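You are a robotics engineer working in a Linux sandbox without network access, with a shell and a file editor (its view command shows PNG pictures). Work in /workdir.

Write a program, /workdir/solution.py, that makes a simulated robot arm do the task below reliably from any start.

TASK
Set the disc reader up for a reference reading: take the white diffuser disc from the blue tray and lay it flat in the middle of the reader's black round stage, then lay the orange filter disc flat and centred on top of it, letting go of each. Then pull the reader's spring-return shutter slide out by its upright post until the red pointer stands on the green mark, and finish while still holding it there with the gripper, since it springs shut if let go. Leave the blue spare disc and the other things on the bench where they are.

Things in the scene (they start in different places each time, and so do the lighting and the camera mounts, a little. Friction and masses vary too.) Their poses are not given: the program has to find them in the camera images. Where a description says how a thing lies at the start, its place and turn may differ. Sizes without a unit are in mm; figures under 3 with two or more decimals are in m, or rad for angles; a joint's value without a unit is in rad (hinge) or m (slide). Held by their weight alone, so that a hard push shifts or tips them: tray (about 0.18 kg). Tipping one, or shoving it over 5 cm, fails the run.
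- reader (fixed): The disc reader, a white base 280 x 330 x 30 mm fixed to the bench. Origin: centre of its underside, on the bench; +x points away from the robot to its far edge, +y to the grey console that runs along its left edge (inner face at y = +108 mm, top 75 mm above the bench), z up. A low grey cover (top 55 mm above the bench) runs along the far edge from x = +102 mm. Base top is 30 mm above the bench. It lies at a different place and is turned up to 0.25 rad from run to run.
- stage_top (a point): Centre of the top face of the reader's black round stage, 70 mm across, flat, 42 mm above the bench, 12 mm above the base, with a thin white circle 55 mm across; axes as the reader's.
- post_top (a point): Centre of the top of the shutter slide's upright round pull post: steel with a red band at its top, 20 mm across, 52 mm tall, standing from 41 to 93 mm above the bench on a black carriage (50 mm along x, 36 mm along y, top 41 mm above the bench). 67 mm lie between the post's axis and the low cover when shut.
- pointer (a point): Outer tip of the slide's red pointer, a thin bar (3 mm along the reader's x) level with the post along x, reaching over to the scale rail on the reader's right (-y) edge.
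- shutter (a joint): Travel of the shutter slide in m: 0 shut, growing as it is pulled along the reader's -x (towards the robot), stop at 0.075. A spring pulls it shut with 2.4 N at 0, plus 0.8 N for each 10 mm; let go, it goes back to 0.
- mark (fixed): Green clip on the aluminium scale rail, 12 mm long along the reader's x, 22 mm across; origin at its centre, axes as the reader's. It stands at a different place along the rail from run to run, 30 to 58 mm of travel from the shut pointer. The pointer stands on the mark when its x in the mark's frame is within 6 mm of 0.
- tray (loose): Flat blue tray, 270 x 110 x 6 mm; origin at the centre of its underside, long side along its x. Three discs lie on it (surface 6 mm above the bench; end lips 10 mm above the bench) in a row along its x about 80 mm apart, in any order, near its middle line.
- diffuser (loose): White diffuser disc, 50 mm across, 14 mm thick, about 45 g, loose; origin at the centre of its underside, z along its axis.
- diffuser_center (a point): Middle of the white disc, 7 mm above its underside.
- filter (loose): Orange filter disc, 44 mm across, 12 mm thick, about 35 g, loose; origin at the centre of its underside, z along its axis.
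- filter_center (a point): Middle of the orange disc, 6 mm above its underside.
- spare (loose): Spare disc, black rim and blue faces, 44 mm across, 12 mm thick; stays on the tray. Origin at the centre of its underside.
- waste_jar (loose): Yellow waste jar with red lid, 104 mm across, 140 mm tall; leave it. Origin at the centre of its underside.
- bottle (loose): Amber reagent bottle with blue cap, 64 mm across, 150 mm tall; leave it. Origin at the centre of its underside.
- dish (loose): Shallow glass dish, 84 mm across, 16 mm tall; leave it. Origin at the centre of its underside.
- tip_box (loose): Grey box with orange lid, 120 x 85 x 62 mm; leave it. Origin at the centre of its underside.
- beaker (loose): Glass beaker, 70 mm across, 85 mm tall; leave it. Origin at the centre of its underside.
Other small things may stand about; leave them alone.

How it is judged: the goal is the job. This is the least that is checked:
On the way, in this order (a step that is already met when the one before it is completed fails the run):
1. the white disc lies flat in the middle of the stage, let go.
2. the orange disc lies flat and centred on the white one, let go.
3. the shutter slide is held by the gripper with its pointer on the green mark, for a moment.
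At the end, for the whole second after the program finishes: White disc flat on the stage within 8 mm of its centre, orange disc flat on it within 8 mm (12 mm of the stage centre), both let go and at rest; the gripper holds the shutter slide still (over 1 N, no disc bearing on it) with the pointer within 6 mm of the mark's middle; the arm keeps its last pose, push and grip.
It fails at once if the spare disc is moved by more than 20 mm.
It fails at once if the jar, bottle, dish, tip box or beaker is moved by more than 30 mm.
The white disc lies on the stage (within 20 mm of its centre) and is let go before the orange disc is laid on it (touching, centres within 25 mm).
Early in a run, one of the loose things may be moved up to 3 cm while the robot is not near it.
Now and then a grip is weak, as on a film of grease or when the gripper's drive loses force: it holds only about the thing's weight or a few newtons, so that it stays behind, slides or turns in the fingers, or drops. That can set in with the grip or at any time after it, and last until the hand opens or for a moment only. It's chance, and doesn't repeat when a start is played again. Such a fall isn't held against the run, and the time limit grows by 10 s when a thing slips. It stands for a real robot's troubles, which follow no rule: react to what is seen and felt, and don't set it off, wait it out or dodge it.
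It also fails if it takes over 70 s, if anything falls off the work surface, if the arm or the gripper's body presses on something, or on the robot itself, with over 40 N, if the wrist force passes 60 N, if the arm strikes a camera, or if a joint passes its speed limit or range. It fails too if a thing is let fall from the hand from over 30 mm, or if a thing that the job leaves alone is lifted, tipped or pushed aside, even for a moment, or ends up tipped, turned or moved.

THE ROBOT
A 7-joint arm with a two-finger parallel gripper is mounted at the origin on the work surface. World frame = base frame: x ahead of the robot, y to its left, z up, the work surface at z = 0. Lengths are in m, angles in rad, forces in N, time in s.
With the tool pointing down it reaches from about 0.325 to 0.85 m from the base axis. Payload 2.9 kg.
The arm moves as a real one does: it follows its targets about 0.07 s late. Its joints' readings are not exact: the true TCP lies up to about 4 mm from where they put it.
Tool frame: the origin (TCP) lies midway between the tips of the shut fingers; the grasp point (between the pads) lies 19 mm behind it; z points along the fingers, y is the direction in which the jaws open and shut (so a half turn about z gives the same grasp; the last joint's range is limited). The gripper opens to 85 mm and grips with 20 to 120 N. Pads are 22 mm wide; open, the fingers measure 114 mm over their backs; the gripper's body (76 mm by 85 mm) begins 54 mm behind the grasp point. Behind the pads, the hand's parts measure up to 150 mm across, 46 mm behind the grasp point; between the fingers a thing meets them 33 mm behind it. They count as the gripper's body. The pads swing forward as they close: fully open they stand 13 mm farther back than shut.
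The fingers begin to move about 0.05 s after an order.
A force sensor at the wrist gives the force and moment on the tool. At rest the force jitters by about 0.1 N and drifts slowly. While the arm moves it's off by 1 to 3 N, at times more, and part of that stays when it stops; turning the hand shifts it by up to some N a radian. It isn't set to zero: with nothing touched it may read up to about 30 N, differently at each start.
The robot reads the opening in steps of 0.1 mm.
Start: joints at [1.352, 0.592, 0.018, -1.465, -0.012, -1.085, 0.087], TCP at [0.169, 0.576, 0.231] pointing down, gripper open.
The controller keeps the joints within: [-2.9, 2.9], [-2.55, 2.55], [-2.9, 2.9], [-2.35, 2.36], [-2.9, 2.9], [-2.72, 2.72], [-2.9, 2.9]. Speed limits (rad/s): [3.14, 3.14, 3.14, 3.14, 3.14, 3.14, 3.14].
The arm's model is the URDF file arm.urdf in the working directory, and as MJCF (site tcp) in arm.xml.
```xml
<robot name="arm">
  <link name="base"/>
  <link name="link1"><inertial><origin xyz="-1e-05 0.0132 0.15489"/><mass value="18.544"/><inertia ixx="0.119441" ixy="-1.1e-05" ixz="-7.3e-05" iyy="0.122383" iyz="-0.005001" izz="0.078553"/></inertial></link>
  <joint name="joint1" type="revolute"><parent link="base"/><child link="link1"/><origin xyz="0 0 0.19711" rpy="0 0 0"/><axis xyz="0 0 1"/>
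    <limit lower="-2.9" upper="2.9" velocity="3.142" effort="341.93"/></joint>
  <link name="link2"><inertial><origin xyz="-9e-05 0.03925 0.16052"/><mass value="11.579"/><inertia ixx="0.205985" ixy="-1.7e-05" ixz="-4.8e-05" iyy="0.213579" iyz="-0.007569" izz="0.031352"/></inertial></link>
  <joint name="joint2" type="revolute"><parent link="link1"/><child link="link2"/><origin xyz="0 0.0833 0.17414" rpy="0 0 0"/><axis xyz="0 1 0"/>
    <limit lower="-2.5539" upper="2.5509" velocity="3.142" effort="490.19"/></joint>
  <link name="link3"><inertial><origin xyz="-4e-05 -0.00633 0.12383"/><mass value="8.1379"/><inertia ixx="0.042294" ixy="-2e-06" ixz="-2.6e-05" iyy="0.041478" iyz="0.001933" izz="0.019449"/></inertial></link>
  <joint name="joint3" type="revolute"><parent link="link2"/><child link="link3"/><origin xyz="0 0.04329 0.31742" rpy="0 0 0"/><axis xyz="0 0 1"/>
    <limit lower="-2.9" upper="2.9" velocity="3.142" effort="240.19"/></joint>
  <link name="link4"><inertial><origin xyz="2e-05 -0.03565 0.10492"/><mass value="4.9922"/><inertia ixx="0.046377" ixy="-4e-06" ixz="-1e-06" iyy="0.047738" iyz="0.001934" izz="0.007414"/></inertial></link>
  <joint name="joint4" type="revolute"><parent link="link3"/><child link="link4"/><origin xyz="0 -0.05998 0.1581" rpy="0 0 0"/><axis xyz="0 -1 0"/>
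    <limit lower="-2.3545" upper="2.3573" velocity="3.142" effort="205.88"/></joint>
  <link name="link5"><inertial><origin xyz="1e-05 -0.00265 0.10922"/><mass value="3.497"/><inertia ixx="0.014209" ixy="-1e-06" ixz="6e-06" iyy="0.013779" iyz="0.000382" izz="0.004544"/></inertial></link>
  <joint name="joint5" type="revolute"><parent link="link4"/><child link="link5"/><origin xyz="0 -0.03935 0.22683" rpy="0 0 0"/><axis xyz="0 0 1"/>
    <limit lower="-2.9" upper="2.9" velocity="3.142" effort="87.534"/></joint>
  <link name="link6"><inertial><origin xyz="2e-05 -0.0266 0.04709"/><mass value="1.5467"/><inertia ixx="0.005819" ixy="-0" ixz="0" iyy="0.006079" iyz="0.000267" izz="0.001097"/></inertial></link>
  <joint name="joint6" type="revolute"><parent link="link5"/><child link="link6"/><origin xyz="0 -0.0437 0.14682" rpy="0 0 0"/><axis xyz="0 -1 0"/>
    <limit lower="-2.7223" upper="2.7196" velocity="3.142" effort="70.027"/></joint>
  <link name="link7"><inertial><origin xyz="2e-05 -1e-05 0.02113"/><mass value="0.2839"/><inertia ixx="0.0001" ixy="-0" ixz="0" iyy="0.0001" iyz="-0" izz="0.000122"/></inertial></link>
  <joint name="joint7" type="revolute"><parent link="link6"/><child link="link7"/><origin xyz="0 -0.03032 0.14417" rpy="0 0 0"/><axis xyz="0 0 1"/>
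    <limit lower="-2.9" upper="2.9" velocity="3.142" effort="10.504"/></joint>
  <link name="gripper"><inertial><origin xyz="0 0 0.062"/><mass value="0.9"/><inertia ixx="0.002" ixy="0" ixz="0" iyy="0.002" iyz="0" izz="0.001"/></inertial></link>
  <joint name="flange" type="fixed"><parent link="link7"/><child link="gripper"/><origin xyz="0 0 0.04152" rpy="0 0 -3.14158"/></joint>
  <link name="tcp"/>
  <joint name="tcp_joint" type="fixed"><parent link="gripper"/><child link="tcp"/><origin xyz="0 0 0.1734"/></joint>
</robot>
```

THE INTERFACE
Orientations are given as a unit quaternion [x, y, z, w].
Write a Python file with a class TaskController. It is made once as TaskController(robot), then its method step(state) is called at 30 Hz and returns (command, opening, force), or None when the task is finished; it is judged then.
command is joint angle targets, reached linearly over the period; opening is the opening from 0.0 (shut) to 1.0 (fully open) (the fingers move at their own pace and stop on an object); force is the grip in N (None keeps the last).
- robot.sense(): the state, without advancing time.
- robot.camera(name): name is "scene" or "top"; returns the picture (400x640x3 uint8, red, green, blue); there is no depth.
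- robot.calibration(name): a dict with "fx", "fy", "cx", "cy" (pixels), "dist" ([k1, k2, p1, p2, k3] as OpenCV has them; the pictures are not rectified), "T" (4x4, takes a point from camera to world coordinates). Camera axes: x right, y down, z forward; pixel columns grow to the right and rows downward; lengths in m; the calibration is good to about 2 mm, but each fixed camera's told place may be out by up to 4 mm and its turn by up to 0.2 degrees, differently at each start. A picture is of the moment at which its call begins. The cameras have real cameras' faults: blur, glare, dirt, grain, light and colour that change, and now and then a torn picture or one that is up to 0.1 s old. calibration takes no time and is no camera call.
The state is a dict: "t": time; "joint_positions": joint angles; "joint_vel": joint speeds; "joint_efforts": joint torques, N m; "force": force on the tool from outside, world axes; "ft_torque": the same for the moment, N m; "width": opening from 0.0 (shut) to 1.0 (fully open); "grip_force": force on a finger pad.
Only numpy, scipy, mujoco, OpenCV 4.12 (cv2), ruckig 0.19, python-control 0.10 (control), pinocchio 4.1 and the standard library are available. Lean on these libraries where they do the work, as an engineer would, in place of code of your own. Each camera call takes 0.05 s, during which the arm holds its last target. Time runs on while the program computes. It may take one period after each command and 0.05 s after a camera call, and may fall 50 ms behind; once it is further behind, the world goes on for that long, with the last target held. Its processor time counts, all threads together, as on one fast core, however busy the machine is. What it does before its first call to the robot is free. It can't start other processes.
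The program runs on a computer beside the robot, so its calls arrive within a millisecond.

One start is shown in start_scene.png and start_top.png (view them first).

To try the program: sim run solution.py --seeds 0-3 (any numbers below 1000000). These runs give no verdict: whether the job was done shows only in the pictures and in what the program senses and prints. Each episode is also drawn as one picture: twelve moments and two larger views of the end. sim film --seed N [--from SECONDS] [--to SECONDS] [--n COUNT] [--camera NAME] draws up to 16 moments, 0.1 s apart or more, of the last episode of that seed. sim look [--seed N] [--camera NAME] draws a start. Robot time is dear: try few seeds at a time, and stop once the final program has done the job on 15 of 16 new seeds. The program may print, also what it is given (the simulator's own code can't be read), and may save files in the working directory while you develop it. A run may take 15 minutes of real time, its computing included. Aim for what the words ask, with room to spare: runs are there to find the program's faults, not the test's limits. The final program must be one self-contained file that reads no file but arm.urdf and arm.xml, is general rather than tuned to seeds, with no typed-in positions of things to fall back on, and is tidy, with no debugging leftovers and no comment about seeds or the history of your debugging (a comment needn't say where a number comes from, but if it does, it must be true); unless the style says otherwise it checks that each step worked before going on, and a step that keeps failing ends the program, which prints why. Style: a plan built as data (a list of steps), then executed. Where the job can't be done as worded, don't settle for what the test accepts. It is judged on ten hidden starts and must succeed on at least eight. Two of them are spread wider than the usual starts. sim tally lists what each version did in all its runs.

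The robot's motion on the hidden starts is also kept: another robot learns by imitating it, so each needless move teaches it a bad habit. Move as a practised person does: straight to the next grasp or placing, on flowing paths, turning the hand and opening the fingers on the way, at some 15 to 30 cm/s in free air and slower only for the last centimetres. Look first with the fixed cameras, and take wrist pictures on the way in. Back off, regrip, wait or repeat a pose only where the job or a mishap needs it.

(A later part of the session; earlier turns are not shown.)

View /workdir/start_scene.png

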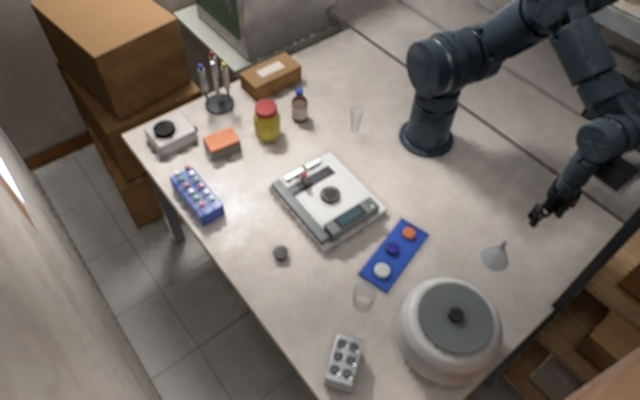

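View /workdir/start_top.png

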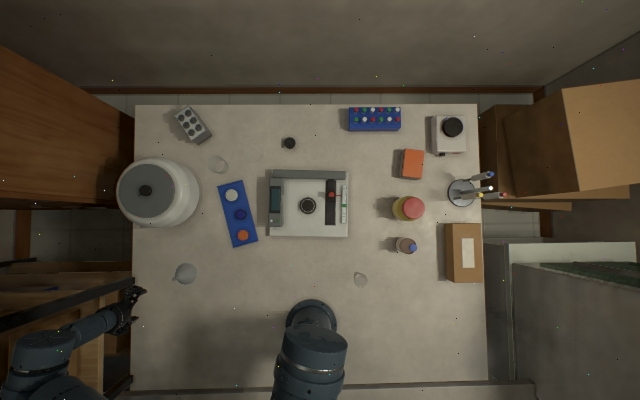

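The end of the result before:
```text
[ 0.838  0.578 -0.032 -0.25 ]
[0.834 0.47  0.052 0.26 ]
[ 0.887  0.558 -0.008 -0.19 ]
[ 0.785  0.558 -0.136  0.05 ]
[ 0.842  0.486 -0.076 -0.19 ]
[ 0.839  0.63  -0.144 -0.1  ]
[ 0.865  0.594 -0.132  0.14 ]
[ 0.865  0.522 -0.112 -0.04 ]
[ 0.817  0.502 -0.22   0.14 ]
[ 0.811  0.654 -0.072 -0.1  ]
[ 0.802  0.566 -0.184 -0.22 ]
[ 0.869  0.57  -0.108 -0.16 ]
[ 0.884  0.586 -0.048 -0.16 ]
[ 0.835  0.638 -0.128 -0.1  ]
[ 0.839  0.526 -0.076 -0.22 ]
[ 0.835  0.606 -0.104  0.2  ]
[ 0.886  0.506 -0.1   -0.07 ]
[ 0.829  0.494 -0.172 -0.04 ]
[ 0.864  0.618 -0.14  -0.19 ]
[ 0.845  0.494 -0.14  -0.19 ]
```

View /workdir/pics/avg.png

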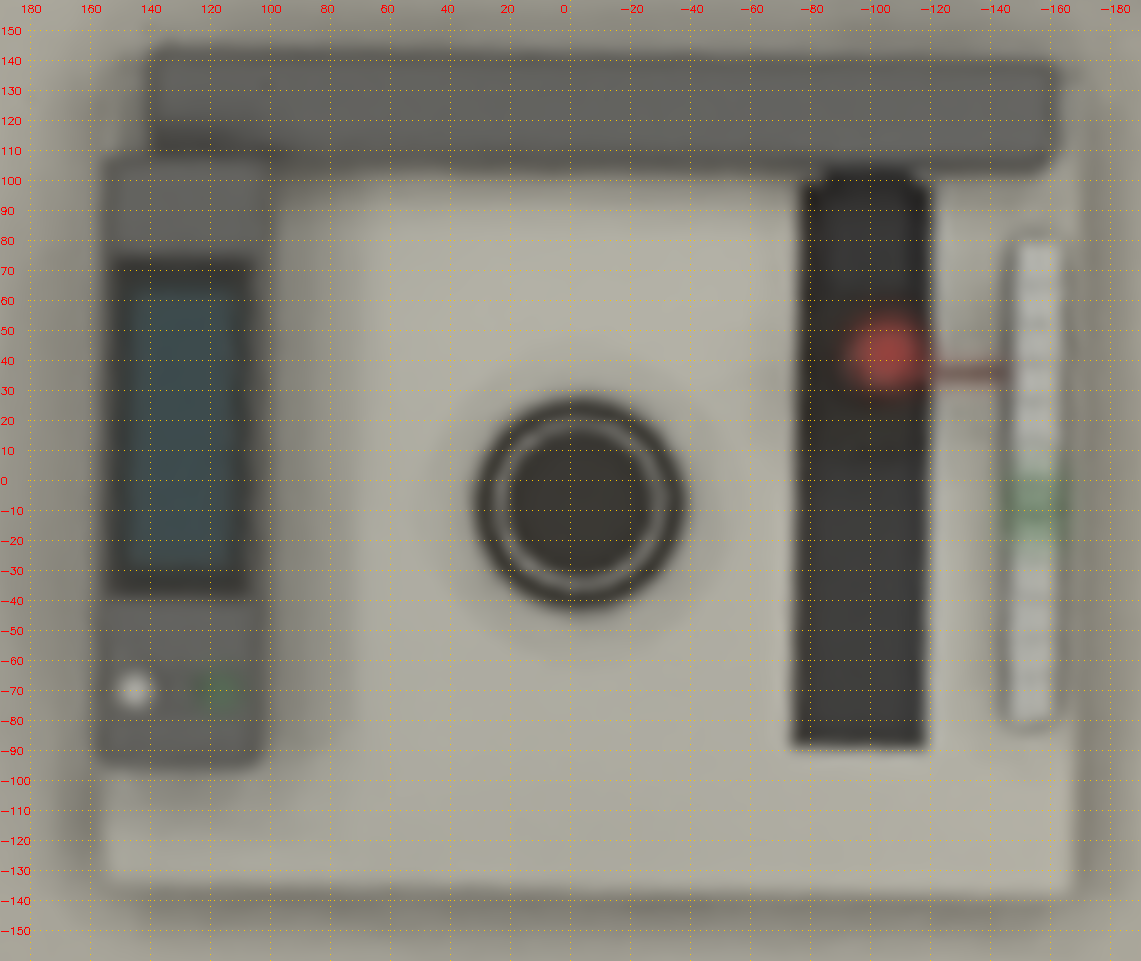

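```bash
cd /workdir; cat > geo2.py <<'E'
import os;os.environ['OMP_NUM_THREADS']='1';os.environ['OPENBLAS_NUM_THREADS']='1'
import pickle,glob,cv2,numpy as np
from scipy.optimize import least_squares
from scipy.special import expit
fs=sorted(glob.glob('data/cap_*.pkl'));D=[pickle.load(open(f,'rb')) for f in fs]
P0=pickle.load(open('data/poses.pkl','rb'))
G=dict(sx=-10,sy=0,ty=-94,tw=22,tx0=-90,tz=31,ry=-151,rw=8,rx0=-80,rx1=80,rz=38,mz=40,pz=40,px=35,py=-94,ppx=35,ppy=-94)
names=['sy','ty','tw','tx0','tz','ry','rw','rx0','rx1','rz','mz','pz','px','ppx','ppy','sx']
def model(o,d,p,g):
    x,y,a,m,s=p;R=np.array([[np.cos(a),-np.sin(a)],[np.sin(a),np.cos(a)]])
    oo=(o[:2]-[x,y])@R;dd=d@R
    at=lambda z:oo+dd*(o[2]-z)
    def box(x0,x1,y0,y1,z):
        q=at(z);return (expit((q[:,0]-x0)/s)-expit((q[:,0]-x1)/s))*(expit((q[:,1]-y0)/s)-expit((q[:,1]-y1)/s))
    def circ(cx,cy,r,z):
        q=at(z);return expit((r-np.hypot(q[:,0]-cx,q[:,1]-cy))/s)
    pr=lambda f,a,z0,z1,n=3:[np.max([f(*a,z) for z in np.linspace(z0,z1,n)],0),f(*a,z1)]
    L=[box(-140,140,-165,165,30),box(g['tx0'],110,g['ty']-g['tw'],g['ty']+g['tw'],g['tz'])]
    L+=pr(box,(g['rx0'],g['rx1'],g['ry']-g['rw'],g['ry']+g['rw']),30,g['rz'])
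    L+=[box(35-m-6,35-m+6,g['ry']-11,g['ry']+11,g['mz']),box(g['px']-1.5,g['px']+1.5,-143,-112,g['pz'])]
    L+=pr(box,(10,60,g['ty']-18,g['ty']+18),31,41)
    L+=pr(circ,(g['sx'],g['sy'],35),30,42)+[circ(g['sx'],g['sy'],28.2,42)-circ(g['sx'],g['sy'],26.8,42)]
    L+=[pr(circ,(g['ppx'],g['ppy'],10),41,88,9)[0],pr(circ,(g['ppx'],g['ppy'],10),86,93)[0]]
    L+=pr(box,(102,138,-155,145),30,55)+pr(box,(-95,100,108,160),30,75)
    rest=np.ones(len(d));A=[]
    for l in L[::-1]:A.append(l*rest);rest=rest*(1-l)
    q=at(30)/100;b=A[-1]
    return np.stack(A+[rest,b*q[:,0],b*q[:,1]],1)
V=[]
for d,p in zip(D,P0):
  for n in('top','scene'):
    c=d['cal'][n];T=c['T'];v,u=np.mgrid[:400,:640].reshape(2,-1)
    r=np.stack([(u-c['cx'])/c['fx'],(v-c['cy'])/c['fy'],0*u+1],1)@T[:3,:3].T;r=r[:,:2]/-r[:,2:];o=T[:3,3]*1e3
    a=p[2];R=np.array([[np.cos(a),-np.sin(a)],[np.sin(a),np.cos(a)]]);xy=p[:2]*1e3+R@[2,-4]
    q=(o[:2]+r*(o[2]-30)-xy)@R;k=(q[:,0]>-150)&(q[:,0]<120)&(q[:,1]>-175)&(q[:,1]<120)
    Y=np.mean(d[n],0).reshape(-1,3)[k]
    gr=(Y[:,1]-(Y[:,0]+Y[:,2])/2)*(abs(q[k,1]+153)<12)*(abs(q[k,0]+10)<25)
    V.append([o,r[k],Y/Y.std(),np.array([*xy,a,35-q[k][gr.argmax(),0] if n=='top' else V[-1][3][3],2.])])
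def res(v,p,g):
    A=model(v[0],v[1],p,g);return (A@np.linalg.solve(A.T@A+1e-6*np.eye(A.shape[1]),A.T@v[2])-v[2]).ravel()
for it in range(4):
    H=0;b=0
    for v in V:
        r=least_squares(lambda p:res(v,p,G),v[3],x_scale=[1,1,.01,1,.3],loss='soft_l1',f_scale=.2,max_nfev=10);v[3]=r.x
        r0=res(v,r.x,G);w=(1+(r0/.2)**2)**-.25
        J=np.stack([(res(v,r.x,{**G,n:G[n]+.05})-r0)/.05*w for n in names],1)
        Jp=np.stack([(res(v,r.x+e,G)-r0)*w for e in np.diag([.05,.05,.0005,.05,.02])],1)
        J-=Jp@np.linalg.lstsq(Jp,J,rcond=None)[0];H=H+J.T@J;b=b+J.T@(r0*w)
    for n,s in zip(names,np.linalg.solve(H+1e-2*np.eye(len(H)),b)):G[n]-=np.clip(s,-4,4)
    print({k:round(float(x),1) for k,x in G.items()})
np.set_printoptions(precision=3,suppress=True,linewidth=150)
for a,b in zip(V[::2],V[1::2]):print(a[3],b[3]-a[3])
out=[]
for v in V[4:8]:
    pass
E
time python geo2.py
```

```text
{'sx': -10.3, 'sy': 1.2, 'ty': -92.9, 'tw': 21.7, 'tx0': -89.5, 'tz': 35.0, 'ry': -149.7, 'rw': 8.8, 'rx0': -80.5, 'rx1': 81.3, 'rz': 41.1, 'mz': 41.9, 'pz': 38.9, 'px': 35.3, 'py': -94.0, 'ppx': 34.7, 'ppy': -93.5}
{'sx': -10.4, 'sy': 2.0, 'ty': -92.0, 'tw': 21.6, 'tx0': -89.2, 'tz': 37.1, 'ry': -148.7, 'rw': 9.2, 'rx0': -80.8, 'rx1': 82.1, 'rz': 42.9, 'mz': 43.3, 'pz': 37.8, 'px': 35.5, 'py': -94.0, 'ppx': 34.6, 'ppy': -93.1}
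{'sx': -10.4, 'sy': 2.5, 'ty': -91.4, 'tw': 21.6, 'tx0': -89.0, 'tz': 38.1, 'ry': -148.1, 'rw': 9.3, 'rx0': -80.9, 'rx1': 82.6, 'rz': 44.0, 'mz': 43.9, 'pz': 36.9, 'px': 35.8, 'py': -94.0, 'ppx': 34.6, 'ppy': -92.7}
{'sx': -10.4, 'sy': 2.8, 'ty': -91.0, 'tw': 21.6, 'tx0': -89.0, 'tz': 38.7, 'ry': -147.8, 'rw': 9.4, 'rx0': -80.9, 'rx1': 82.9, 'rz': 44.5, 'mz': 44.3, 'pz': 35.9, 'px': 35.9, 'py': -94.0, 'ppx': 34.6, 'ppy': -92.4}
[576.596 -38.914  -0.238  35.54    2.012] [-7.157  2.436 -0.005  2.208  0.96 ]
[471.858  47.77    0.246  51.368   3.736] [10.638  2.486 -0.026  1.483 -0.273]
[557.577 -14.067  -0.212  41.431   2.077] [5.891 5.365 0.007 3.435 0.721]
[ 558.644 -142.911    0.054   53.369    5.353] [ 8.371  7.976 -0.008  5.667 -1.804]
[486.966 -84.542  -0.202  41.705   4.306] [ 1.991 14.184 -0.     2.03  -0.592]
[ 628.533 -152.763   -0.101   57.207    4.451] [ 6.921  1.86  -0.005  2.65  -1.025]
[ 594.598 -138.394    0.144   33.162    1.869] [11.487  5.017 -0.02   6.096  1.439]
[ 522.185 -116.96    -0.058   29.433    2.406] [10.914  5.673  0.001  3.898  1.206]
[ 503.454 -225.552    0.14    38.701    1.962] [ 0.837  9.343 -0.011  0.535  2.048]
[655.706 -80.432  -0.117  50.593   5.218] [ 1.319  8.356 -0.011  0.922 -1.505]
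[ 564.331 -187.389   -0.234   53.461    1.928] [7.199 2.182 0.    1.213 2.18 ]
[ 568.614 -113.03    -0.177   42.829    2.88 ] [8.215 8.684 0.    3.18  1.023]
[586.878 -55.984  -0.159  49.444   2.283] [6.755 2.826 0.001 2.681 1.088]
[ 639.677 -134.667   -0.113   55.733    4.621] [ 1.64   4.458 -0.008  3.084 -1.123]
[529.273 -82.483  -0.218  42.633   2.958] [ 5.059  8.195 -0.006  2.548  0.795]
[ 609.892 -110.089    0.188   41.131    3.423] [ 7.92   8.899 -0.001  3.323 -0.206]
[ 505.839 -107.445   -0.079   41.263    2.135] [ 5.984 15.902  0.01   3.855  1.824]
[ 496.384 -178.996   -0.067   53.802    4.988] [14.434  1.221 -0.001  2.602 -1.942]
[ 619.18  -146.808   -0.208   30.293    1.537] [ 6.674  8.552 -0.007  4.621  2.266]
[ 493.567 -145.455   -0.216   49.98     2.26 ] [-1.964  1.401  0.001  2.847  0.801]

real	2m5.397s
user	1m45.583s
sys	0m8.764s
```

```bash
cd /workdir; cat > geo3.py <<'E'
import pickle,glob,cv2,numpy as np
exec(open('geo.py').read().split('R=[]')[0])
P0=pickle.load(open('data/poses.pkl','rb'))
rows=[]
for n in ('top','scene'):
  for blk in (range(0,10),range(10,20)):
    row=[]
    for i in blk:
        d=D[i];p=P0[i];a=p[2];xy=p[:2]+np.array([[np.cos(a),-np.sin(a)],[np.sin(a),np.cos(a)]])@[-.008,-.0035]
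        im=rect(d['cal'][n],np.mean(d[n],0).astype('f4'),*xy,0,.042,.05,.05,.00055)[0]
        im=np.clip((im-im.min())/(im.max()-im.min())*255,0,255).astype('u1')[...,::-1].copy()
        cv2.circle(im,(91,91),50,(0,0,255));row.append(im)
    rows.append(np.hstack(row))
cv2.imwrite('pics/a.png',np.vstack(rows))
E
python geo3.py
```

View /workdir/pics/a.png

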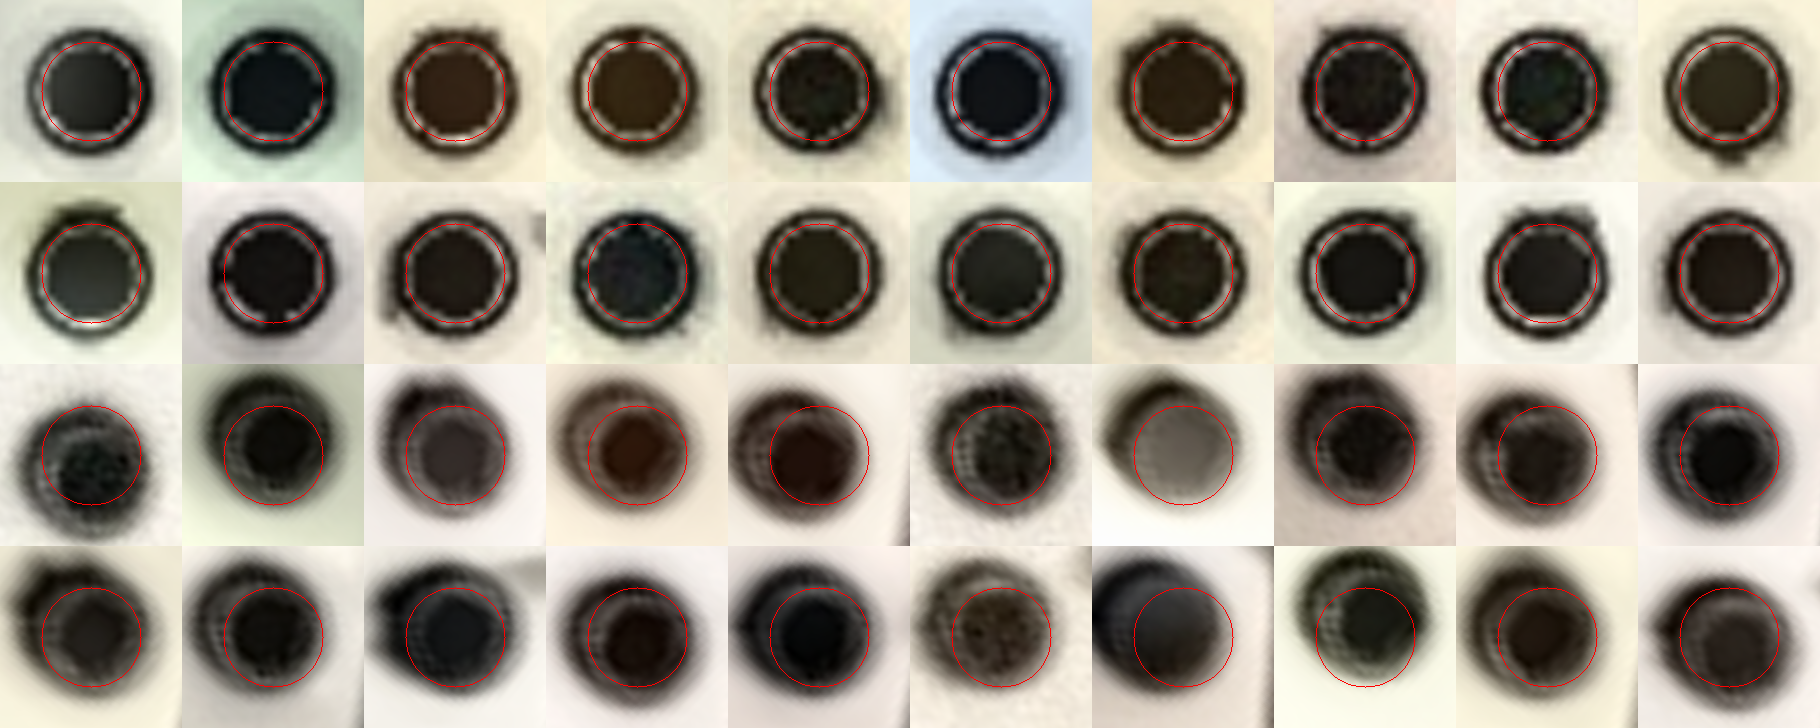

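```bash
cd /workdir; cat > vis.py <<'E'
import cv2
import mujoco
import numpy as np
from scipy.optimize import least_squares
from scipy.special import expit
from dataclasses import dataclass
cv2.setNumThreads(1)
class StepFailed(Exception): pass
@dataclass(frozen=True)
class Disc:
    name: str
    radius: float
    thickness: float
WHITE = Disc("white", 0.025, 0.014)
ORANGE = Disc("orange", 0.022, 0.012)
TRAY_TOP=.006;STAGE_TOP=.042;BASE_TOP=.03;POST_TOP=.093
def unit(angle):
    return np.array([np.cos(angle), np.sin(angle)])
def rotation(angle):
    return np.column_stack([unit(angle), unit(angle + np.pi / 2)])
def grid(half_x, half_y, step):
    nx, ny = round(half_x / step), round(half_y / step)
    return np.stack(np.mgrid[-nx:nx + 1, -ny:ny + 1], -1) * step
class View:
    def __init__(self, image, calibration):
        self.image = image.astype(np.float32)
        self.cal = calibration
        self.eye = np.asarray(calibration["T"])[:3, 3]
    def sample(self, xy, z):
        c = self.cal
        p = (np.dstack([xy, np.full(xy.shape[:2], z)]) - self.eye) @ np.asarray(c["T"])[:3, :3]
        x, y = p[..., 0] / p[..., 2], p[..., 1] / p[..., 2]
        pixels = np.dstack([c["fx"] * x + c["cx"], c["fy"] * y + c["cy"]]).astype(np.float32)
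        return cv2.remap(self.image, pixels, None, cv2.INTER_CUBIC, borderMode=cv2.BORDER_REPLICATE).clip(0,255)
    def shift(self, xy, z_from, z_to):
        return self.eye[:2] + (xy - self.eye[:2]) * (self.eye[2] - z_to) / (self.eye[2] - z_from)
def soft(x, blur=.0015): return expit(x/blur)
def norm(v): return np.linalg.norm(v,axis=-1)
def redness(c): return c[...,0]-c[...,1]
def greenness(c): return c[...,1]-(c[...,0]+c[...,2])/2
def best_match(picture, template):
    score = cv2.matchTemplate(picture.astype(np.float32), template.astype(np.float32), cv2.TM_CCOEFF_NORMED)
    index = np.array(np.unravel_index(score.argmax(), score.shape))
    return score.max(), tuple(index + np.array(template.shape[:2]) // 2)
def fit(colours, layers, start, scale):
    colours = colours.reshape(len(colours), -1); colours = (colours - colours.mean(0)) / colours.std(0).mean()
    def residual(u):
        a = np.column_stack([np.ones(len(colours)), *layers(start + u * scale)])
        return (a @ np.linalg.solve(a.T @ a + 1e-6*np.eye(a.shape[1]), a.T @ colours) - colours).ravel()
    r = least_squares(residual, np.zeros(len(start)), loss="soft_l1", f_scale=0.3, max_nfev=12, xtol=1e-2, ftol=1e-3)
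    return start + r.x * scale, 1 - np.mean(r.fun ** 2)/np.mean(colours**2)
def band(v, lo, hi, blur=.0015): return soft(v-lo,blur)-soft(v-hi,blur)
def reader_look(p):
    x,y=p[...,0],p[...,1]
    t=np.ones_like(x)
    t[(x>.112)|((y>.108)&(x>-.085))]=.5
    t[norm(p)<.035]=.1
    t[(abs(y+.094)<.022)&(x>-.08)&(x<.112)]=.1
    return t
def find_reader(view):
    area = grid(.36,.55,.005)+[.55,0]
    grey = np.log(view.sample(area, STAGE_TOP).mean(-1)+10)
    g = grid(.125,.14,.005)
    (score, at), yaw = max(((best_match(grey, reader_look(g @ rotation(a))), a) for a in np.arange(-.5,.51,.05)), key=lambda m: m[0][0])
    stage=area[at]
    for _ in range(2):
        g=grid(.034,.034,.002); k=norm(g)<.033; pts=g+stage
        c=view.sample(pts,STAGE_TOP)[k].mean(-1); pts=pts[k]
        def layers(p):
            r=norm(pts-p); return [band(r,.026,.028),soft(r-.035),*(pts-stage).T]
        stage,q1=fit(c,layers,stage,.001)
    g=grid(.08,.036,.002)+[.015,-.094]; k=abs(g[...,0]-.045)>.025
    pts=g@rotation(yaw).T
    c=view.sample(pts+stage,.032)[k].mean(-1); pts=pts[k]
    def layers(p):
        q=pts@rotation(p[0]); s=band(q[:,1],p[1]-.022,p[1]+.022); return [s,q[:,0],s*q[:,0]]
    (yaw,ty),q2=fit(np.log(c+30),layers,np.array([yaw,-.094]),np.array([.01,.001]))
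    R=rotation(yaw)
    pts=(grid(.024,.024,.0005)+[.045,-.094])@R.T+stage
    s3,at=best_match(redness(view.sample(pts,POST_TOP-.001)),soft(.010-norm(grid(.016,.016,.0005)),.002));post=pts[at]
    pts=(grid(.04,.008,.0005)+[0,-.150])@R.T+stage
    g=grid(.018,.008,.0005)
    s4,at=best_match(greenness(view.sample(pts,.042)).mean(1,keepdims=True),band(g[:,:1,0],-.006,.006,.002));mark=pts[at[0],16]
    return dict(stage=stage,yaw=yaw,post=post,travel=(post-mark)@unit(yaw),dbg=np.r_[score,q1,q2,s3,s4,ty*1e3,(post-stage)@R*1e3,(post-mark)@unit(yaw)*1e3])
def find_tray(view):
    area = grid(.36,.7,.005)+[.5,0]
    c=view.sample(area,TRAY_TOP); blue=(c[...,2]-c[...,0])/(c.sum(-1)+30)
    g=grid(.15,.15,.005)
    def look(p):
        t=((abs(p[...,0])<.135)&(abs(p[...,1])<.055))*1.
        return t
    (score, at), yaw = max(((best_match(blue, look(g @ rotation(a))), a) for a in np.arange(-1.5,1.6,.1)), key=lambda m: m[0][0])
    return area[at],yaw,score
def fit_disc(view,disc,guess,z):
    top=z+disc.thickness
    g=grid(.036,.036,.002);k=norm(g)<disc.radius+.009;pts=g+guess
    c=view.sample(pts,top)[k];pts=pts[k];low=view.shift(pts,top,z);mid=(pts+low)/2
    def layers(p):
        face=soft(disc.radius-norm(pts-p[:2]),p[2])
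        body=np.maximum(face,soft(disc.radius-np.minimum(norm(low-p[:2]),norm(mid-p[:2])),p[2]))
        return [face,body,*(pts-guess).T]
    p,q=fit(c,layers,np.r_[guess,.0015],np.array([.001,.001,.0003]))
    return p,q
def find_disc(view,disc,tray,yaw):
    pts=grid(.14,.052,.002)@rotation(yaw).T+tray
    c=view.sample(pts,TRAY_TOP+disc.thickness)
    m=c[...,1] if disc is WHITE else c[...,0]-c[...,1]
    k=soft(disc.radius-norm(grid(.03,.03,.002)));k-=k.mean()
    s=cv2.matchTemplate(m,k.astype('f4'),cv2.TM_CCORR);i=np.unravel_index(s.argmax(),s.shape)
    g=pts[i[0]+15,i[1]+15]
    return fit_disc(view,disc,g,TRAY_TOP),g
E
cat > tv.py <<'E'
import os;os.environ['OMP_NUM_THREADS']='1';os.environ['OPENBLAS_NUM_THREADS']='1'
from vis import *
import pickle,glob,time
np.set_printoptions(precision=2,suppress=True,linewidth=200)
for f in sorted(glob.glob('data/cap_*.pkl')):
    d=pickle.load(open(f,'rb'));v=View(np.median(d['top'],0),d['cal']['top']);t=time.time()
    r=find_reader(v);t1=time.time();tr=find_tray(v);t2=time.time()
    o=[]
    for k in (WHITE,ORANGE):
        (p,q),g=find_disc(v,k,*tr[:2]);o+=[*p*1e3,q,*(p[:2]-g)*1e3]
    print(r['dbg'],np.r_[tr[0],tr[1:]],np.array(o),np.array([t1-t,t2-t1,time.time()-t2]))
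m=mujoco.MjModel.from_xml_path('arm.xml');dd=mujoco.MjData(m);dd.qpos[:]=d['st']['joint_positions'];mujoco.mj_forward(m,dd);print(dd.site_xpos,dd.site_xmat)
E
python tv.py
```

```text
[  0.88   0.83   0.96   0.99   1.   -95.16  44.5  -95.    35.  ] [ 0.41  0.29 -0.4   0.78] [478.3  266.09   0.94   0.97   0.14  -0.09 340.81 324.07   2.19   0.91   0.81  -0.52] [0.03 0.02 0.01]
[  0.85   0.64   0.97   0.99   1.   -95.07  44.   -95.    49.  ] [ 0.43  0.35 -0.1   0.74] [432.65 357.65   1.24   0.98   0.84  -0.71 521.05 345.8    2.65   0.96   0.08   0.4 ] [0.03 0.02 0.01]
[  0.88   0.7    0.97   0.99   0.99 -94.86  44.5  -95.5   41.  ] [ 0.47  0.28 -0.1   0.78] [469.31 272.83   0.98   0.98  -0.29   1.81 561.57 251.94   2.21   0.97  -0.57   0.26] [0.03 0.02 0.01]
[  0.81   0.74   0.97   0.98   0.99 -94.97  45.   -95.    55.  ] [0.47 0.36 0.   0.74] [384.92 358.4    1.06   0.98  -1.08  -0.6  547.81 380.77   2.     0.96  -0.19  -0.23] [0.03 0.02 0.01]
[  0.86   0.73   0.97   0.99   0.99 -95.37  44.5  -95.5   40.5 ] [ 0.48  0.24 -0.5   0.79] [482.28 250.77   1.11   0.97  -1.13   0.34 560.75 202.24   1.84   0.94   1.23   0.23] [0.03 0.02 0.01]
[  0.86   0.77   0.98   0.99   0.99 -94.84  44.   -94.5   55.5 ] [ 0.54  0.33 -0.4   0.77] [607.08 308.7    1.09   0.98   0.8    0.15 460.49 360.64   2.58   0.97  -0.82  -0.52] [0.03 0.02 0.01]
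[  0.89   0.66   0.97   0.99   1.   -94.6   43.   -95.    33.  ] [ 0.51  0.35 -0.2   0.77] [428.15 364.89   1.21   0.98   0.87   0.16 513.44 361.5    1.88   0.97  -0.9    0.14] [0.03 0.02 0.01]
[  0.86   0.72   0.96   0.99   1.   -94.6   45.   -95.    30.  ] [0.46 0.36 0.   0.77] [369.31 370.66   1.15   0.98   0.31   0.66 522.56 351.76   1.78   0.93  -0.44  -0.24] [0.03 0.02 0.01]
[  0.85   0.66   0.98   0.99   1.   -95.16  45.5  -94.5   38.5 ] [0.42 0.36 0.1  0.78] [414.59 366.36   1.41   0.98   0.76  -0.03 325.94 366.39   2.03   0.93   0.67  -1.16] [0.03 0.02 0.01]
[  0.83   0.81   0.95   0.99   0.99 -95.35  45.5  -95.    49.  ] [ 0.49  0.26 -0.4   0.79] [420.54 294.88   0.96   0.97   0.83   0.83 501.14 261.73   1.99   0.96  -0.41   0.1 ] [0.03 0.02 0.01]
[  0.78   0.85   0.95   0.99   0.99 -94.43  43.5  -95.5   53.5 ] [ 0.58  0.28 -0.4   0.78] [583.65 279.9    1.09   0.98  -0.03   1.46 659.27 243.28   2.57   0.98  -1.    -0.61] [0.03 0.02 0.01]
[  0.88   0.58   0.97   0.98   1.   -94.66  44.5  -95.    43.  ] [ 0.53  0.33 -0.3   0.8 ] [599.39 288.39   1.11   0.98   0.19   1.   451.82 359.37   2.25   0.96  -0.3   -0.73] [0.03 0.02 0.01]
[  0.88   0.77   0.98   0.99   1.   -94.52  44.5  -95.5   48.  ] [0.53 0.32 0.1  0.78] [435.63 290.45   1.15   0.99  -0.45   0.95 605.77 334.9    1.81   0.96   1.35   0.37] [0.04 0.04 0.02]
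[  0.86   0.62   0.98   0.98   0.99 -95.41  44.5  -95.5   55.5 ] [0.5  0.29 0.1  0.79] [498.78 284.48   1.65   0.98  -1.22  -0.52 411.59 290.72   2.27   0.95   0.75  -1.41] [0.03 0.02 0.01]
[  0.83   0.75   0.94   0.99   1.   -94.91  45.   -96.    42.  ] [0.53 0.3  0.4  0.77] [594.46 337.96   1.18   0.97   0.24   1.52 458.77 259.71   2.35   0.97  -0.62  -0.18] [0.03 0.02 0.01]
[  0.79   0.79   0.94   0.99   1.   -94.9   45.   -95.5   40.  ] [ 0.4   0.25 -0.5   0.79] [331.44 291.01   1.23   0.99  -1.5    0.27 401.18 232.77   2.27   0.97  -0.36   0.02] [0.03 0.02 0.01]
[  0.9    0.68   0.98   0.99   1.   -94.62  45.5  -95.5   40.  ] [ 0.53  0.29 -0.2   0.78] [449.25 290.46   1.29   0.98   0.04   1.32 525.23 274.42   2.25   0.97  -0.43   0.78] [0.03 0.02 0.01]
[  0.86   0.77   0.98   0.99   1.   -94.6   45.   -94.    52.  ] [0.59 0.24 0.   0.75] [512.08 252.95   1.35   0.98  -0.92  -1.05 672.4  222.63   2.16   0.97  -0.6    0.63] [0.03 0.03 0.01]
[  0.87   0.72   0.98   0.98   1.   -94.55  44.   -95.5   30.  ] [ 0.47  0.24 -0.1   0.82] [561.13 234.94   1.18   0.98   0.16  -0.45 380.37 271.84   2.04   0.96   0.69   0.16] [0.04 0.04 0.01]
[  0.84   0.8    0.96   0.99   0.99 -94.21  44.5  -95.    48.5 ] [0.49 0.34 0.   0.78] [574.99 321.83   1.12   0.98   0.99   0.83 413.83 347.71   2.18   0.97  -0.17   0.71] [0.03 0.02 0.01]
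[[0.17 0.57 0.22]] [[ 0.28  0.96 -0.01  0.96 -0.28 -0.02 -0.02 -0.   -1.  ]]
```

```bash
cd /workdir; cat vis.py > d1.py; cat >> d1.py <<'E'
from ruckig import Ruckig, InputParameter, OutputParameter, Synchronization, Trajectory
import pickle,time
DT=1/30
class Kin:
    def __init__(s):
        s.m=mujoco.MjModel.from_xml_path('arm.xml');s.d=mujoco.MjData(s.m)
    def fk(s,q):
        s.d.qpos[:]=q;mujoco.mj_kinematics(s.m,s.d);mujoco.mj_comPos(s.m,s.d)
        return s.d.site_xpos[0].copy(),s.d.site_xmat[0].reshape(3,3).copy()
    def ik(s,q,p,yaw):
        y=np.r_[unit(yaw),0];z=np.array([0,0,-1.]);R=np.column_stack([np.cross(y,z),y,z]);q=q.copy();J=np.zeros((6,7))
        for _ in range(3):
            pp,RR=s.fk(q);mujoco.mj_jacSite(s.m,s.d,J[:3],J[3:],0)
            e=np.r_[p-pp,.5*np.cross(RR.T,R.T).sum(0)];k=[0,1,3,4,5,6]
            q[k]+=np.linalg.solve(J[:,k].T@J[:,k]+1e-5*np.eye(6),J[:,k].T@e)
        return q
class Axis:
    def __init__(s,p,a,j):
        n=len(p);s.o=Ruckig(n,DT);s.i=InputParameter(n);s.out=OutputParameter(n)
        s.i.current_position=list(p);s.i.target_position=list(p);s.i.max_acceleration=a;s.i.max_jerk=j;s.i.max_velocity=[.2]*n;s.i.synchronization=Synchronization.Phase
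    @property
    def p(s):return np.array(s.i.current_position)
    def aim(s,p,v,ve=None):
        s.i.target_position=list(p);s.i.max_velocity=list(v);s.i.target_velocity=ve or [0.]*len(p)
    def left(s):
        t=Trajectory(len(s.p));s.o.calculate(s.i,t);return t.duration
    def tick(s):
        s.o.update(s.i,s.out);s.out.pass_to_input(s.i)
class TaskController:
    def __init__(s,r):
        s.r=r;s.k=Kin();s.st=r.sense();s.q=np.array(s.st['joint_positions']);p,R=s.k.fk(s.q)
        s.h=Axis([p[0],p[1],np.arctan2(R[1,1],R[0,1])],[.8,.8,4],[4,4,20]);s.v=Axis([p[2]],[.8],[6]);s.w=.085;s.f=20
        s.log=[];s.pics=[];s.tag='';s.g=s.run()
    def pic(s,tag):
        s.pics.append((tag,s.st['t'],s.k.fk(s.st['joint_positions'])[0],s.r.camera('top'),s.r.camera('scene')))
    def step(s,st):
        s.st=st
        s.log.append(dict(st,tag=s.tag,p=s.k.fk(st['joint_positions'])[0],c=np.r_[s.h.p[:2],s.v.p],w=s.w))
        if next(s.g,1):
            pickle.dump((s.log,s.pics,{n:s.r.calibration(n) for n in('top','scene')},s.rd),open('data/d1_%d.pkl'%(time.time()*1000),'wb'));return None
        s.h.tick();s.v.tick();s.q=s.k.ik(s.q,np.r_[s.h.p[:2],s.v.p],s.h.p[2])
        return s.q,s.w/.085,s.f
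    def hor(s,xy,yaw,v=.25):
        d=xy-s.h.p[:2];m=v*max(abs(d).max()/(norm(d)+1e-9),.7);s.h.aim([*xy,yaw],[m,m,1.2])
    def go(s,xy,yaw,z,clear,first):
        s.tag='go'
        s.v.aim([clear],[.2])
        while s.v.p[0]<first:yield
        s.hor(xy,yaw)
        while s.h.left()>.3+max(clear-z-.06,0)/.2+.15:yield
        s.v.aim([z],[.2],[-.03])
        while s.v.left()>DT:yield
    def down(s,z,v):
        s.tag='down';f0=s.st['force'][2];s.v.aim([z],[v])
        while s.v.left()>0.01:
            if s.st['force'][2]-f0>4:
                z=s.k.fk(s.st['joint_positions'])[0][2];s.v.i.current_position=[z];s.v.i.current_velocity=[0];s.v.i.current_acceleration=[0];s.v.aim([z],[v]);break
            yield
    def wait(s,n):
        for _ in range(n):yield
    def jaws(s,w,v):
        while abs(s.w-w)>1e-6:
            s.w+=np.clip(w-s.w,-v*DT,v*DT);yield
    def run(s):
        s.pic('start');v=View(np.median([s.r.camera('top') for _ in range(3)],0),s.r.calibration('top'))
        s.rd=rd=find_reader(v);tr=find_tray(v);yaw=tr[1]-np.pi/2+.45
        z=STAGE_TOP
        for k in (WHITE,ORANGE):
            xy=find_disc(v,k,*tr[:2])[0][0][:2];s.w=2*k.radius+.024
            yield from s.go(xy,yaw,.028,max(s.v.p[0],.105),.08)
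            yield from s.down(.0115,.04);s.tag='settle';yield from s.wait(6);s.pic('open')
            s.tag='close';yield from s.jaws(2*k.radius-.01,.04);s.w=0;yield from s.wait(8);s.pic('held')
            yield from s.go(rd['stage'],yaw,z+.018,.105,.03)
            yield from s.down(z-.003,.02);s.tag='placed';yield from s.wait(6);s.pic('placed');s.tag='open'
            s.w=2*k.radius+.024;yield from s.wait(10);z+=k.thickness
        s.w=.05
        s.v.aim([.115],[.2])
        yield from s.go(rd['post']-.003*unit(rd['yaw']),rd['yaw'],.09,.115,.1)
        yield from s.down(.065,.08);s.tag='settle';yield from s.wait(6)
        s.tag='close';yield from s.jaws(.01,.04);s.w=0;yield from s.wait(8);s.pic('post')
        s.tag='pull';s.hor(rd['post']-rd['travel']*unit(rd['yaw']),rd['yaw'],.08)
        while s.h.left()>.01:yield
        yield from s.wait(10);s.pic('end')
E
sim run d1.py --seeds 0-1; ls pics data|grep -v cap
```

```text
seed 0: stopped at 3.79 s: the force at the wrist passed 60 N (3.79 s)
  peaks (forces smoothed over 0.04 s; joint_speed as a share of its limit): {'wrist_N': 62.0, 'joint_speed': 0.15}
seed 1: stopped at 7.38 s: the force at the wrist passed 60 N (7.38 s, 0.09 s of it while the program computed)
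  peaks (forces smoothed over 0.04 s; joint_speed as a share of its limit): {'wrist_N': 62.34, 'joint_speed': 0.17}
seed 0 drawn, picture: /workdir/pics/film_22_0.png
seed 1 drawn, picture: /workdir/pics/film_22_1.png
2 run
data:
poses.pkl

pics:
a.png
avg.png
film_22_0.png
film_22_1.png
ms.png
mt.png
zs.png
zt.png
```

View /workdir/pics/film_22_0.png

View /workdir/pics/film_22_1.png

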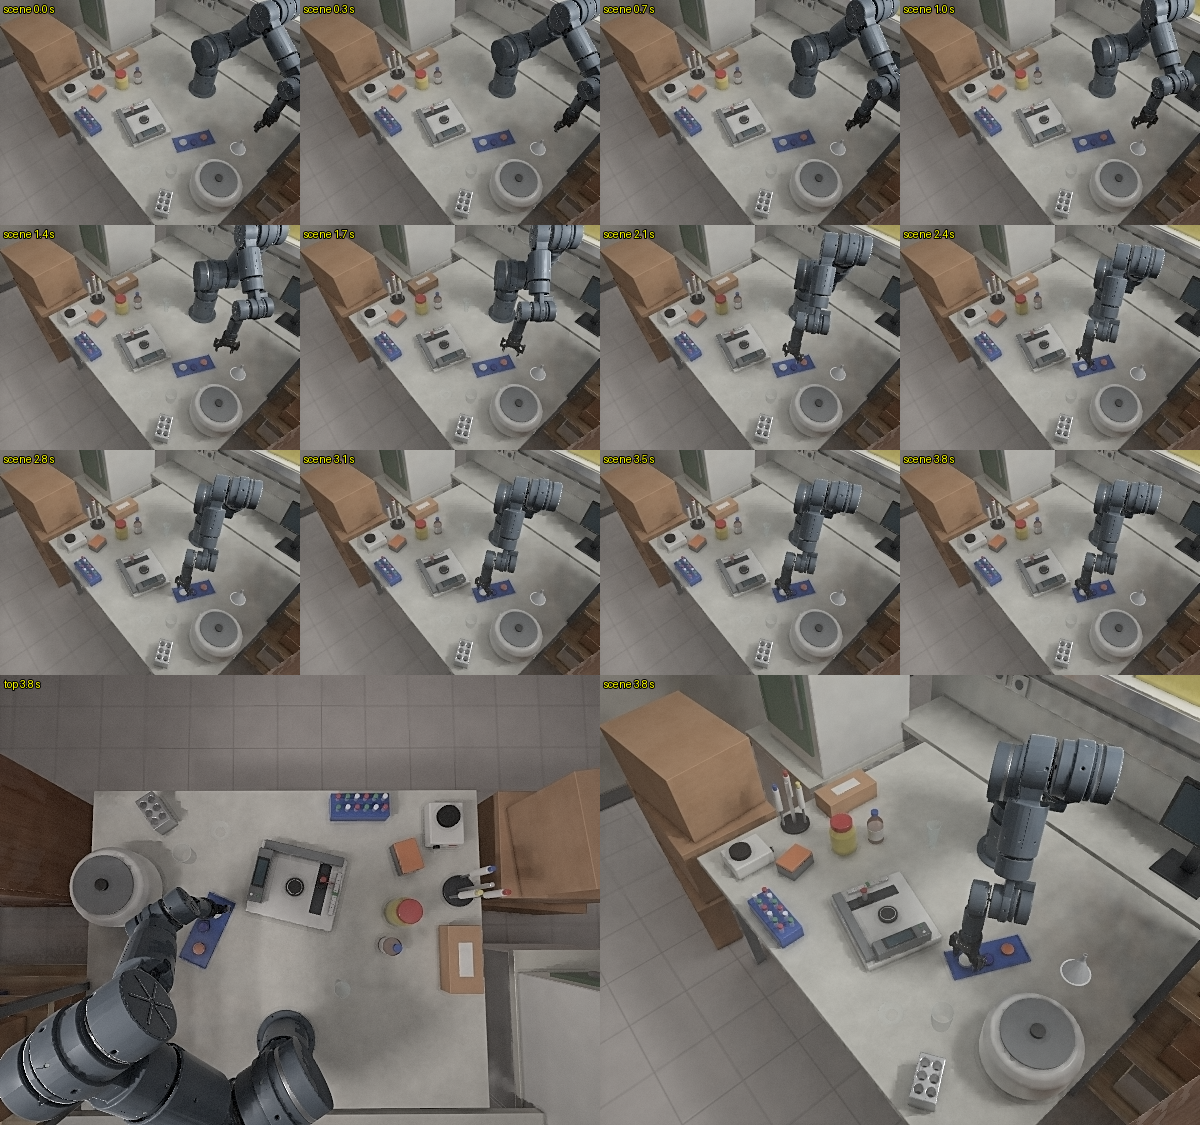

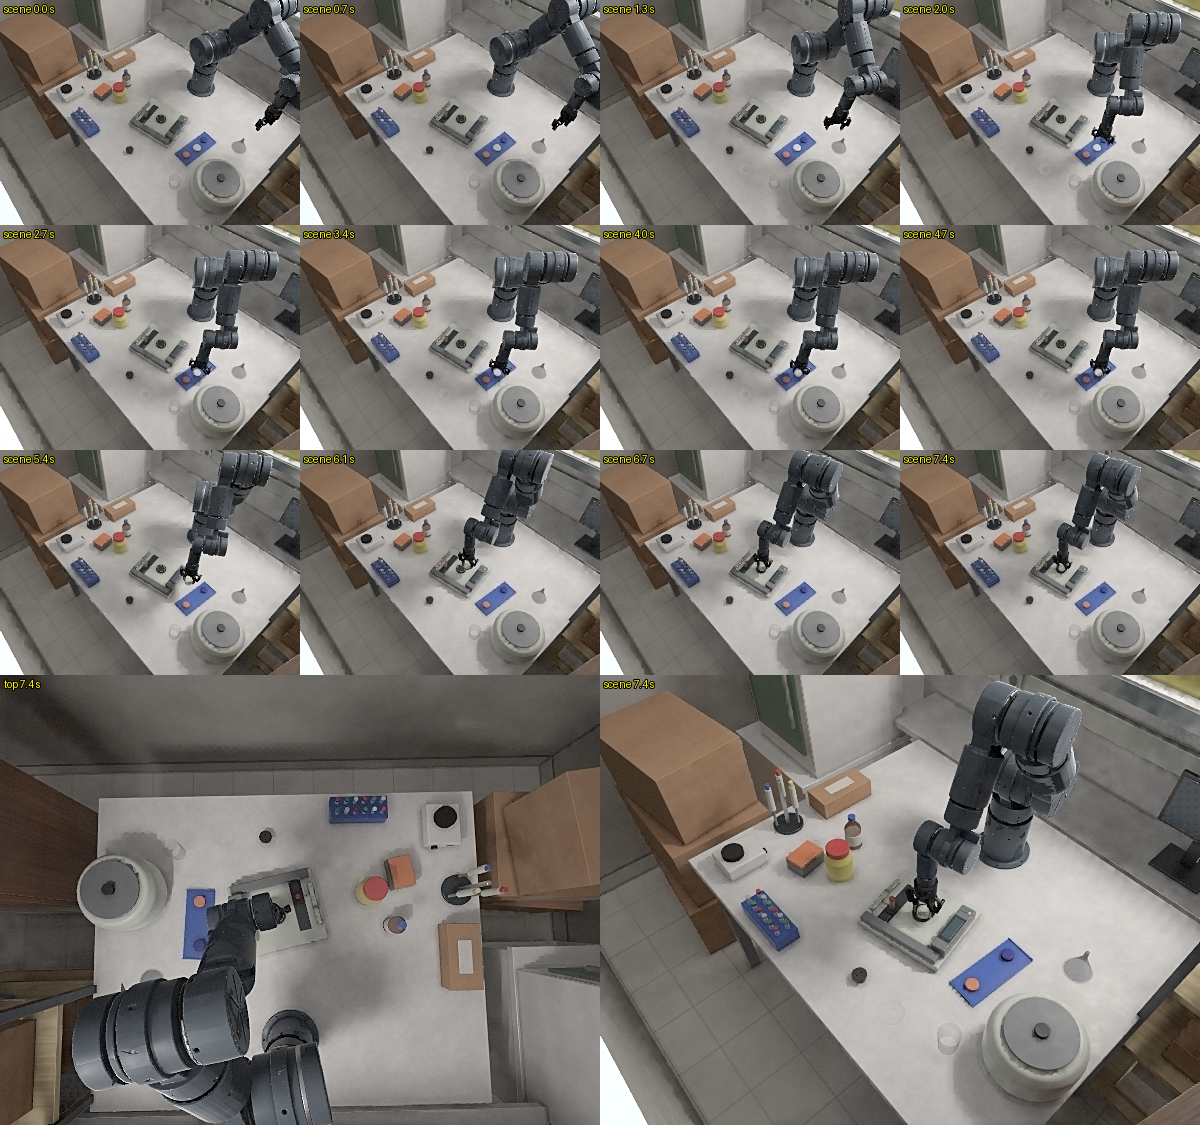

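```bash
cd /workdir; python - <<'E'
s=open('d1.py').read()
s=s.replace("        if next(s.g,1):","        pickle.dump(s.log[-1],s.fh);s.fh.flush()\n        if next(s.g,1):")
s=s.replace("s.log=[];","s.fh=open('data/log_%d.pkl'%(time.time()*1000),'wb');s.log=[];")
s=s.replace("yield from s.down(.0115,.04)","yield from s.down(.024,.04)").replace("s.tag='close';yield from s.jaws(2*k","yield from s.wait(20);s.tag='touch';yield from s.down(0.,.005);yield from s.wait(15);return\n            s.tag='close';yield from s.jaws(2*k")
open('d2.py','w').write(s)
E
cat > ll.py <<'E'
import pickle,glob,sys,numpy as np
def load(f):
    L=[];h=open(f,'rb')
    while 1:
        try:L.append(pickle.load(h))
        except EOFError:return L
if __name__=='__main__':
  np.set_printoptions(precision=2,suppress=True,linewidth=200,floatmode='fixed')
  L=load(sorted(glob.glob('data/log_*'))[int(sys.argv[1])])
  for l in L[::int(sys.argv[4])]:
    if float(sys.argv[2])<=l['t']<=float(sys.argv[3]):print('%.2f'%l['t'],l['tag'],l['p']*1e3,(l['p']-l['c'])*1e3,l['force'],l['ft_torque']*10,'%.1f %.1f %.2f'%(l['w']*1e3,l['width']*85,l['grip_force']))
E
sim run d2.py --seeds 0; python ll.py -1 0 20 3
```

```text
seed 0: stopped at 3.85 s: the force at the wrist passed 60 N (3.85 s, 0.06 s of it while the program computed)
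  peaks (forces smoothed over 0.04 s; joint_speed as a share of its limit): {'wrist_N': 61.96, 'joint_speed': 0.15}
seed 0 drawn, picture: /workdir/pics/film_23_0.png
1 run
0.00  [166.84 571.25 222.74] [0.00 0.00 0.00] [  3.55   6.75 -11.31] [ 1.72 -2.20 -0.80] 85.0 85.0 0.00
0.41 go [166.83 569.67 219.90] [-0.67 -0.93 -2.84] [ 3.24  7.00 -9.01] [ 2.11 -2.55 -0.71] 74.0 79.5 0.00
0.51 go [165.03 564.51 212.77] [-7.14 -1.52 -9.97] [  2.61   6.90 -13.06] [ 1.57 -1.52 -0.87] 74.0 74.0 0.00
0.61 go [170.81 561.67 216.13] [-13.06   7.10  -6.62] [  1.60   8.66 -10.55] [ 2.75 -1.34 -0.68] 74.0 74.0 0.00
0.71 go [186.62 548.94 219.65] [-13.87  10.65  -3.09] [  2.02   6.81 -10.23] [ 1.91 -1.88 -0.74] 74.0 74.0 0.00
0.81 go [205.46 531.31 222.04] [-12.88  10.51  -0.70] [  3.02   6.30 -10.94] [ 1.39 -2.35 -0.72] 74.0 74.0 0.00
0.91 go [223.95 513.57 222.79] [-12.24  10.27   0.05] [  4.61   5.89 -11.75] [ 1.22 -2.44 -0.65] 74.0 74.0 0.00
1.01 go [241.97 496.02 222.82] [-12.08  10.21   0.08] [  5.82   6.95 -11.46] [ 1.23 -2.33 -0.71] 74.0 74.0 0.00
1.11 go [259.91 478.50 222.84] [-12.00  10.19   0.10] [  5.72   6.80 -11.07] [ 1.01 -2.57 -0.81] 74.0 74.0 0.00
1.21 go [277.80 461.02 222.93] [-11.97  10.21   0.19] [  6.80   7.26 -11.30] [ 1.10 -2.62 -0.86] 74.0 74.0 0.00
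1.31 go [295.67 443.54 223.03] [-11.95  10.23   0.28] [  4.24   6.40 -11.39] [ 1.07 -2.41 -0.68] 74.0 74.0 0.00
1.41 go [313.54 426.07 223.10] [-11.94  10.25   0.40] [  6.25   6.73 -11.53] [ 0.73 -2.73 -0.67] 74.0 74.0 0.00
1.51 go [331.48 408.72 222.97] [-11.85  10.40   2.60] [  7.60   5.73 -11.08] [ 0.38 -2.59 -0.70] 74.0 74.0 0.00
1.61 go [349.74 391.99 220.11] [-11.46  11.16   9.07] [ 7.04  6.67 -9.77] [ 0.55 -2.87 -0.71] 74.0 74.0 0.00
1.71 go [369.07 376.21 214.01] [-9.98 12.88 19.73] [ 8.24  5.04 -8.85] [ 0.13 -2.75 -0.81] 74.0 74.0 0.00
1.81 go [386.86 359.43 196.52] [-10.05  13.59  22.11] [  6.88   5.13 -11.36] [ 0.20 -2.39 -0.64] 74.0 74.0 0.00
1.91 go [404.15 341.52 174.95] [-10.62  13.18  20.54] [  8.24   3.28 -10.53] [-0.07 -2.29 -0.76] 74.0 74.0 0.00
2.01 go [422.14 323.78 154.06] [-10.48  12.94  19.65] [  8.62   2.78 -10.54] [-0.27 -2.51 -0.57] 74.0 74.0 0.00
2.11 go [440.36 306.45 133.94] [-10.00  12.99  19.53] [  7.89   3.52 -10.26] [-0.09 -2.52 -0.70] 74.0 74.0 0.00
2.21 go [456.66 288.09 113.15] [-9.16  9.77 18.74] [  6.39   2.13 -10.43] [-0.49 -2.68 -0.75] 74.0 74.0 0.00
2.31 go [468.35 272.10  91.61] [-6.82  2.94 17.20] [ 8.53  2.45 -9.57] [-1.22 -3.03 -0.85] 74.0 74.0 0.00
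2.41 go [475.19 264.78  71.08] [-2.90 -1.51 16.37] [  9.36   1.22 -11.29] [-1.19 -2.80 -0.71] 74.0 74.0 0.00
2.51 go [478.25 265.25  52.56] [-0.06 -0.84 13.54] [  7.62   1.38 -12.00] [-0.73 -2.63 -0.85] 74.0 74.0 0.00
2.61 go [479.01 266.13  38.55] [0.71 0.04 7.68] [  8.31   2.16 -11.82] [-0.29 -2.63 -0.84] 74.0 74.0 0.00
2.71 go [478.85 265.62  31.06] [ 0.54 -0.47  3.69] [  7.86   2.25 -11.86] [-0.57 -2.27 -0.83] 74.0 74.0 0.00
2.81 go [479.57 266.01  28.46] [ 1.27 -0.08  4.09] [  8.31   2.20 -10.67] [-0.31 -2.27 -0.66] 74.0 74.0 0.00
2.91 go [479.98 266.26  25.68] [1.68 0.17 4.31] [  8.48   1.78 -10.69] [-0.43 -2.39 -0.85] 74.0 74.0 0.00
3.01 go [479.79 266.02  21.89] [ 1.49 -0.07  3.51] [  7.72   1.57 -10.46] [-0.68 -2.35 -0.81] 74.0 74.0 0.00
3.11 go [479.39 265.89  17.94] [ 1.09 -0.20  2.57] [  8.77   2.92 -10.85] [-0.20 -2.47 -0.84] 74.0 74.0 0.00
3.21 go [479.28 265.69  14.45] [ 0.98 -0.40  2.08] [  8.02   1.74 -10.97] [-0.48 -2.62 -0.82] 74.0 74.0 0.00
3.31 go [479.26 265.79  11.31] [ 0.96 -0.30  1.94] [  8.46   1.87 -11.03] [-0.48 -2.30 -0.49] 74.0 74.0 0.00
3.41 go [479.34 265.74   8.31] [ 1.04 -0.35  1.94] [  7.58   1.83 -10.64] [-0.42 -2.32 -0.78] 74.0 74.0 0.00
3.51 go [479.34 265.82   5.30] [ 1.04 -0.27  1.93] [  8.29   2.50 -11.14] [-0.23 -2.16 -0.64] 74.0 74.0 0.00
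3.61 go [479.32 265.77   2.27] [ 1.02 -0.32  1.90] [  7.92   2.37 -11.54] [-0.39 -2.42 -0.66] 74.0 74.0 0.00
3.71 go [479.02 266.02  -0.72] [ 0.72 -0.07  1.91] [7.72 1.40 7.34] [-10.15  -3.47  -0.33] 74.0 74.0 10.09
3.81 go [479.18 266.00  -1.01] [ 0.88 -0.09  4.62] [-3.77  1.36 50.08] [-10.02  21.61  -2.87] 74.0 74.1 30.77
```

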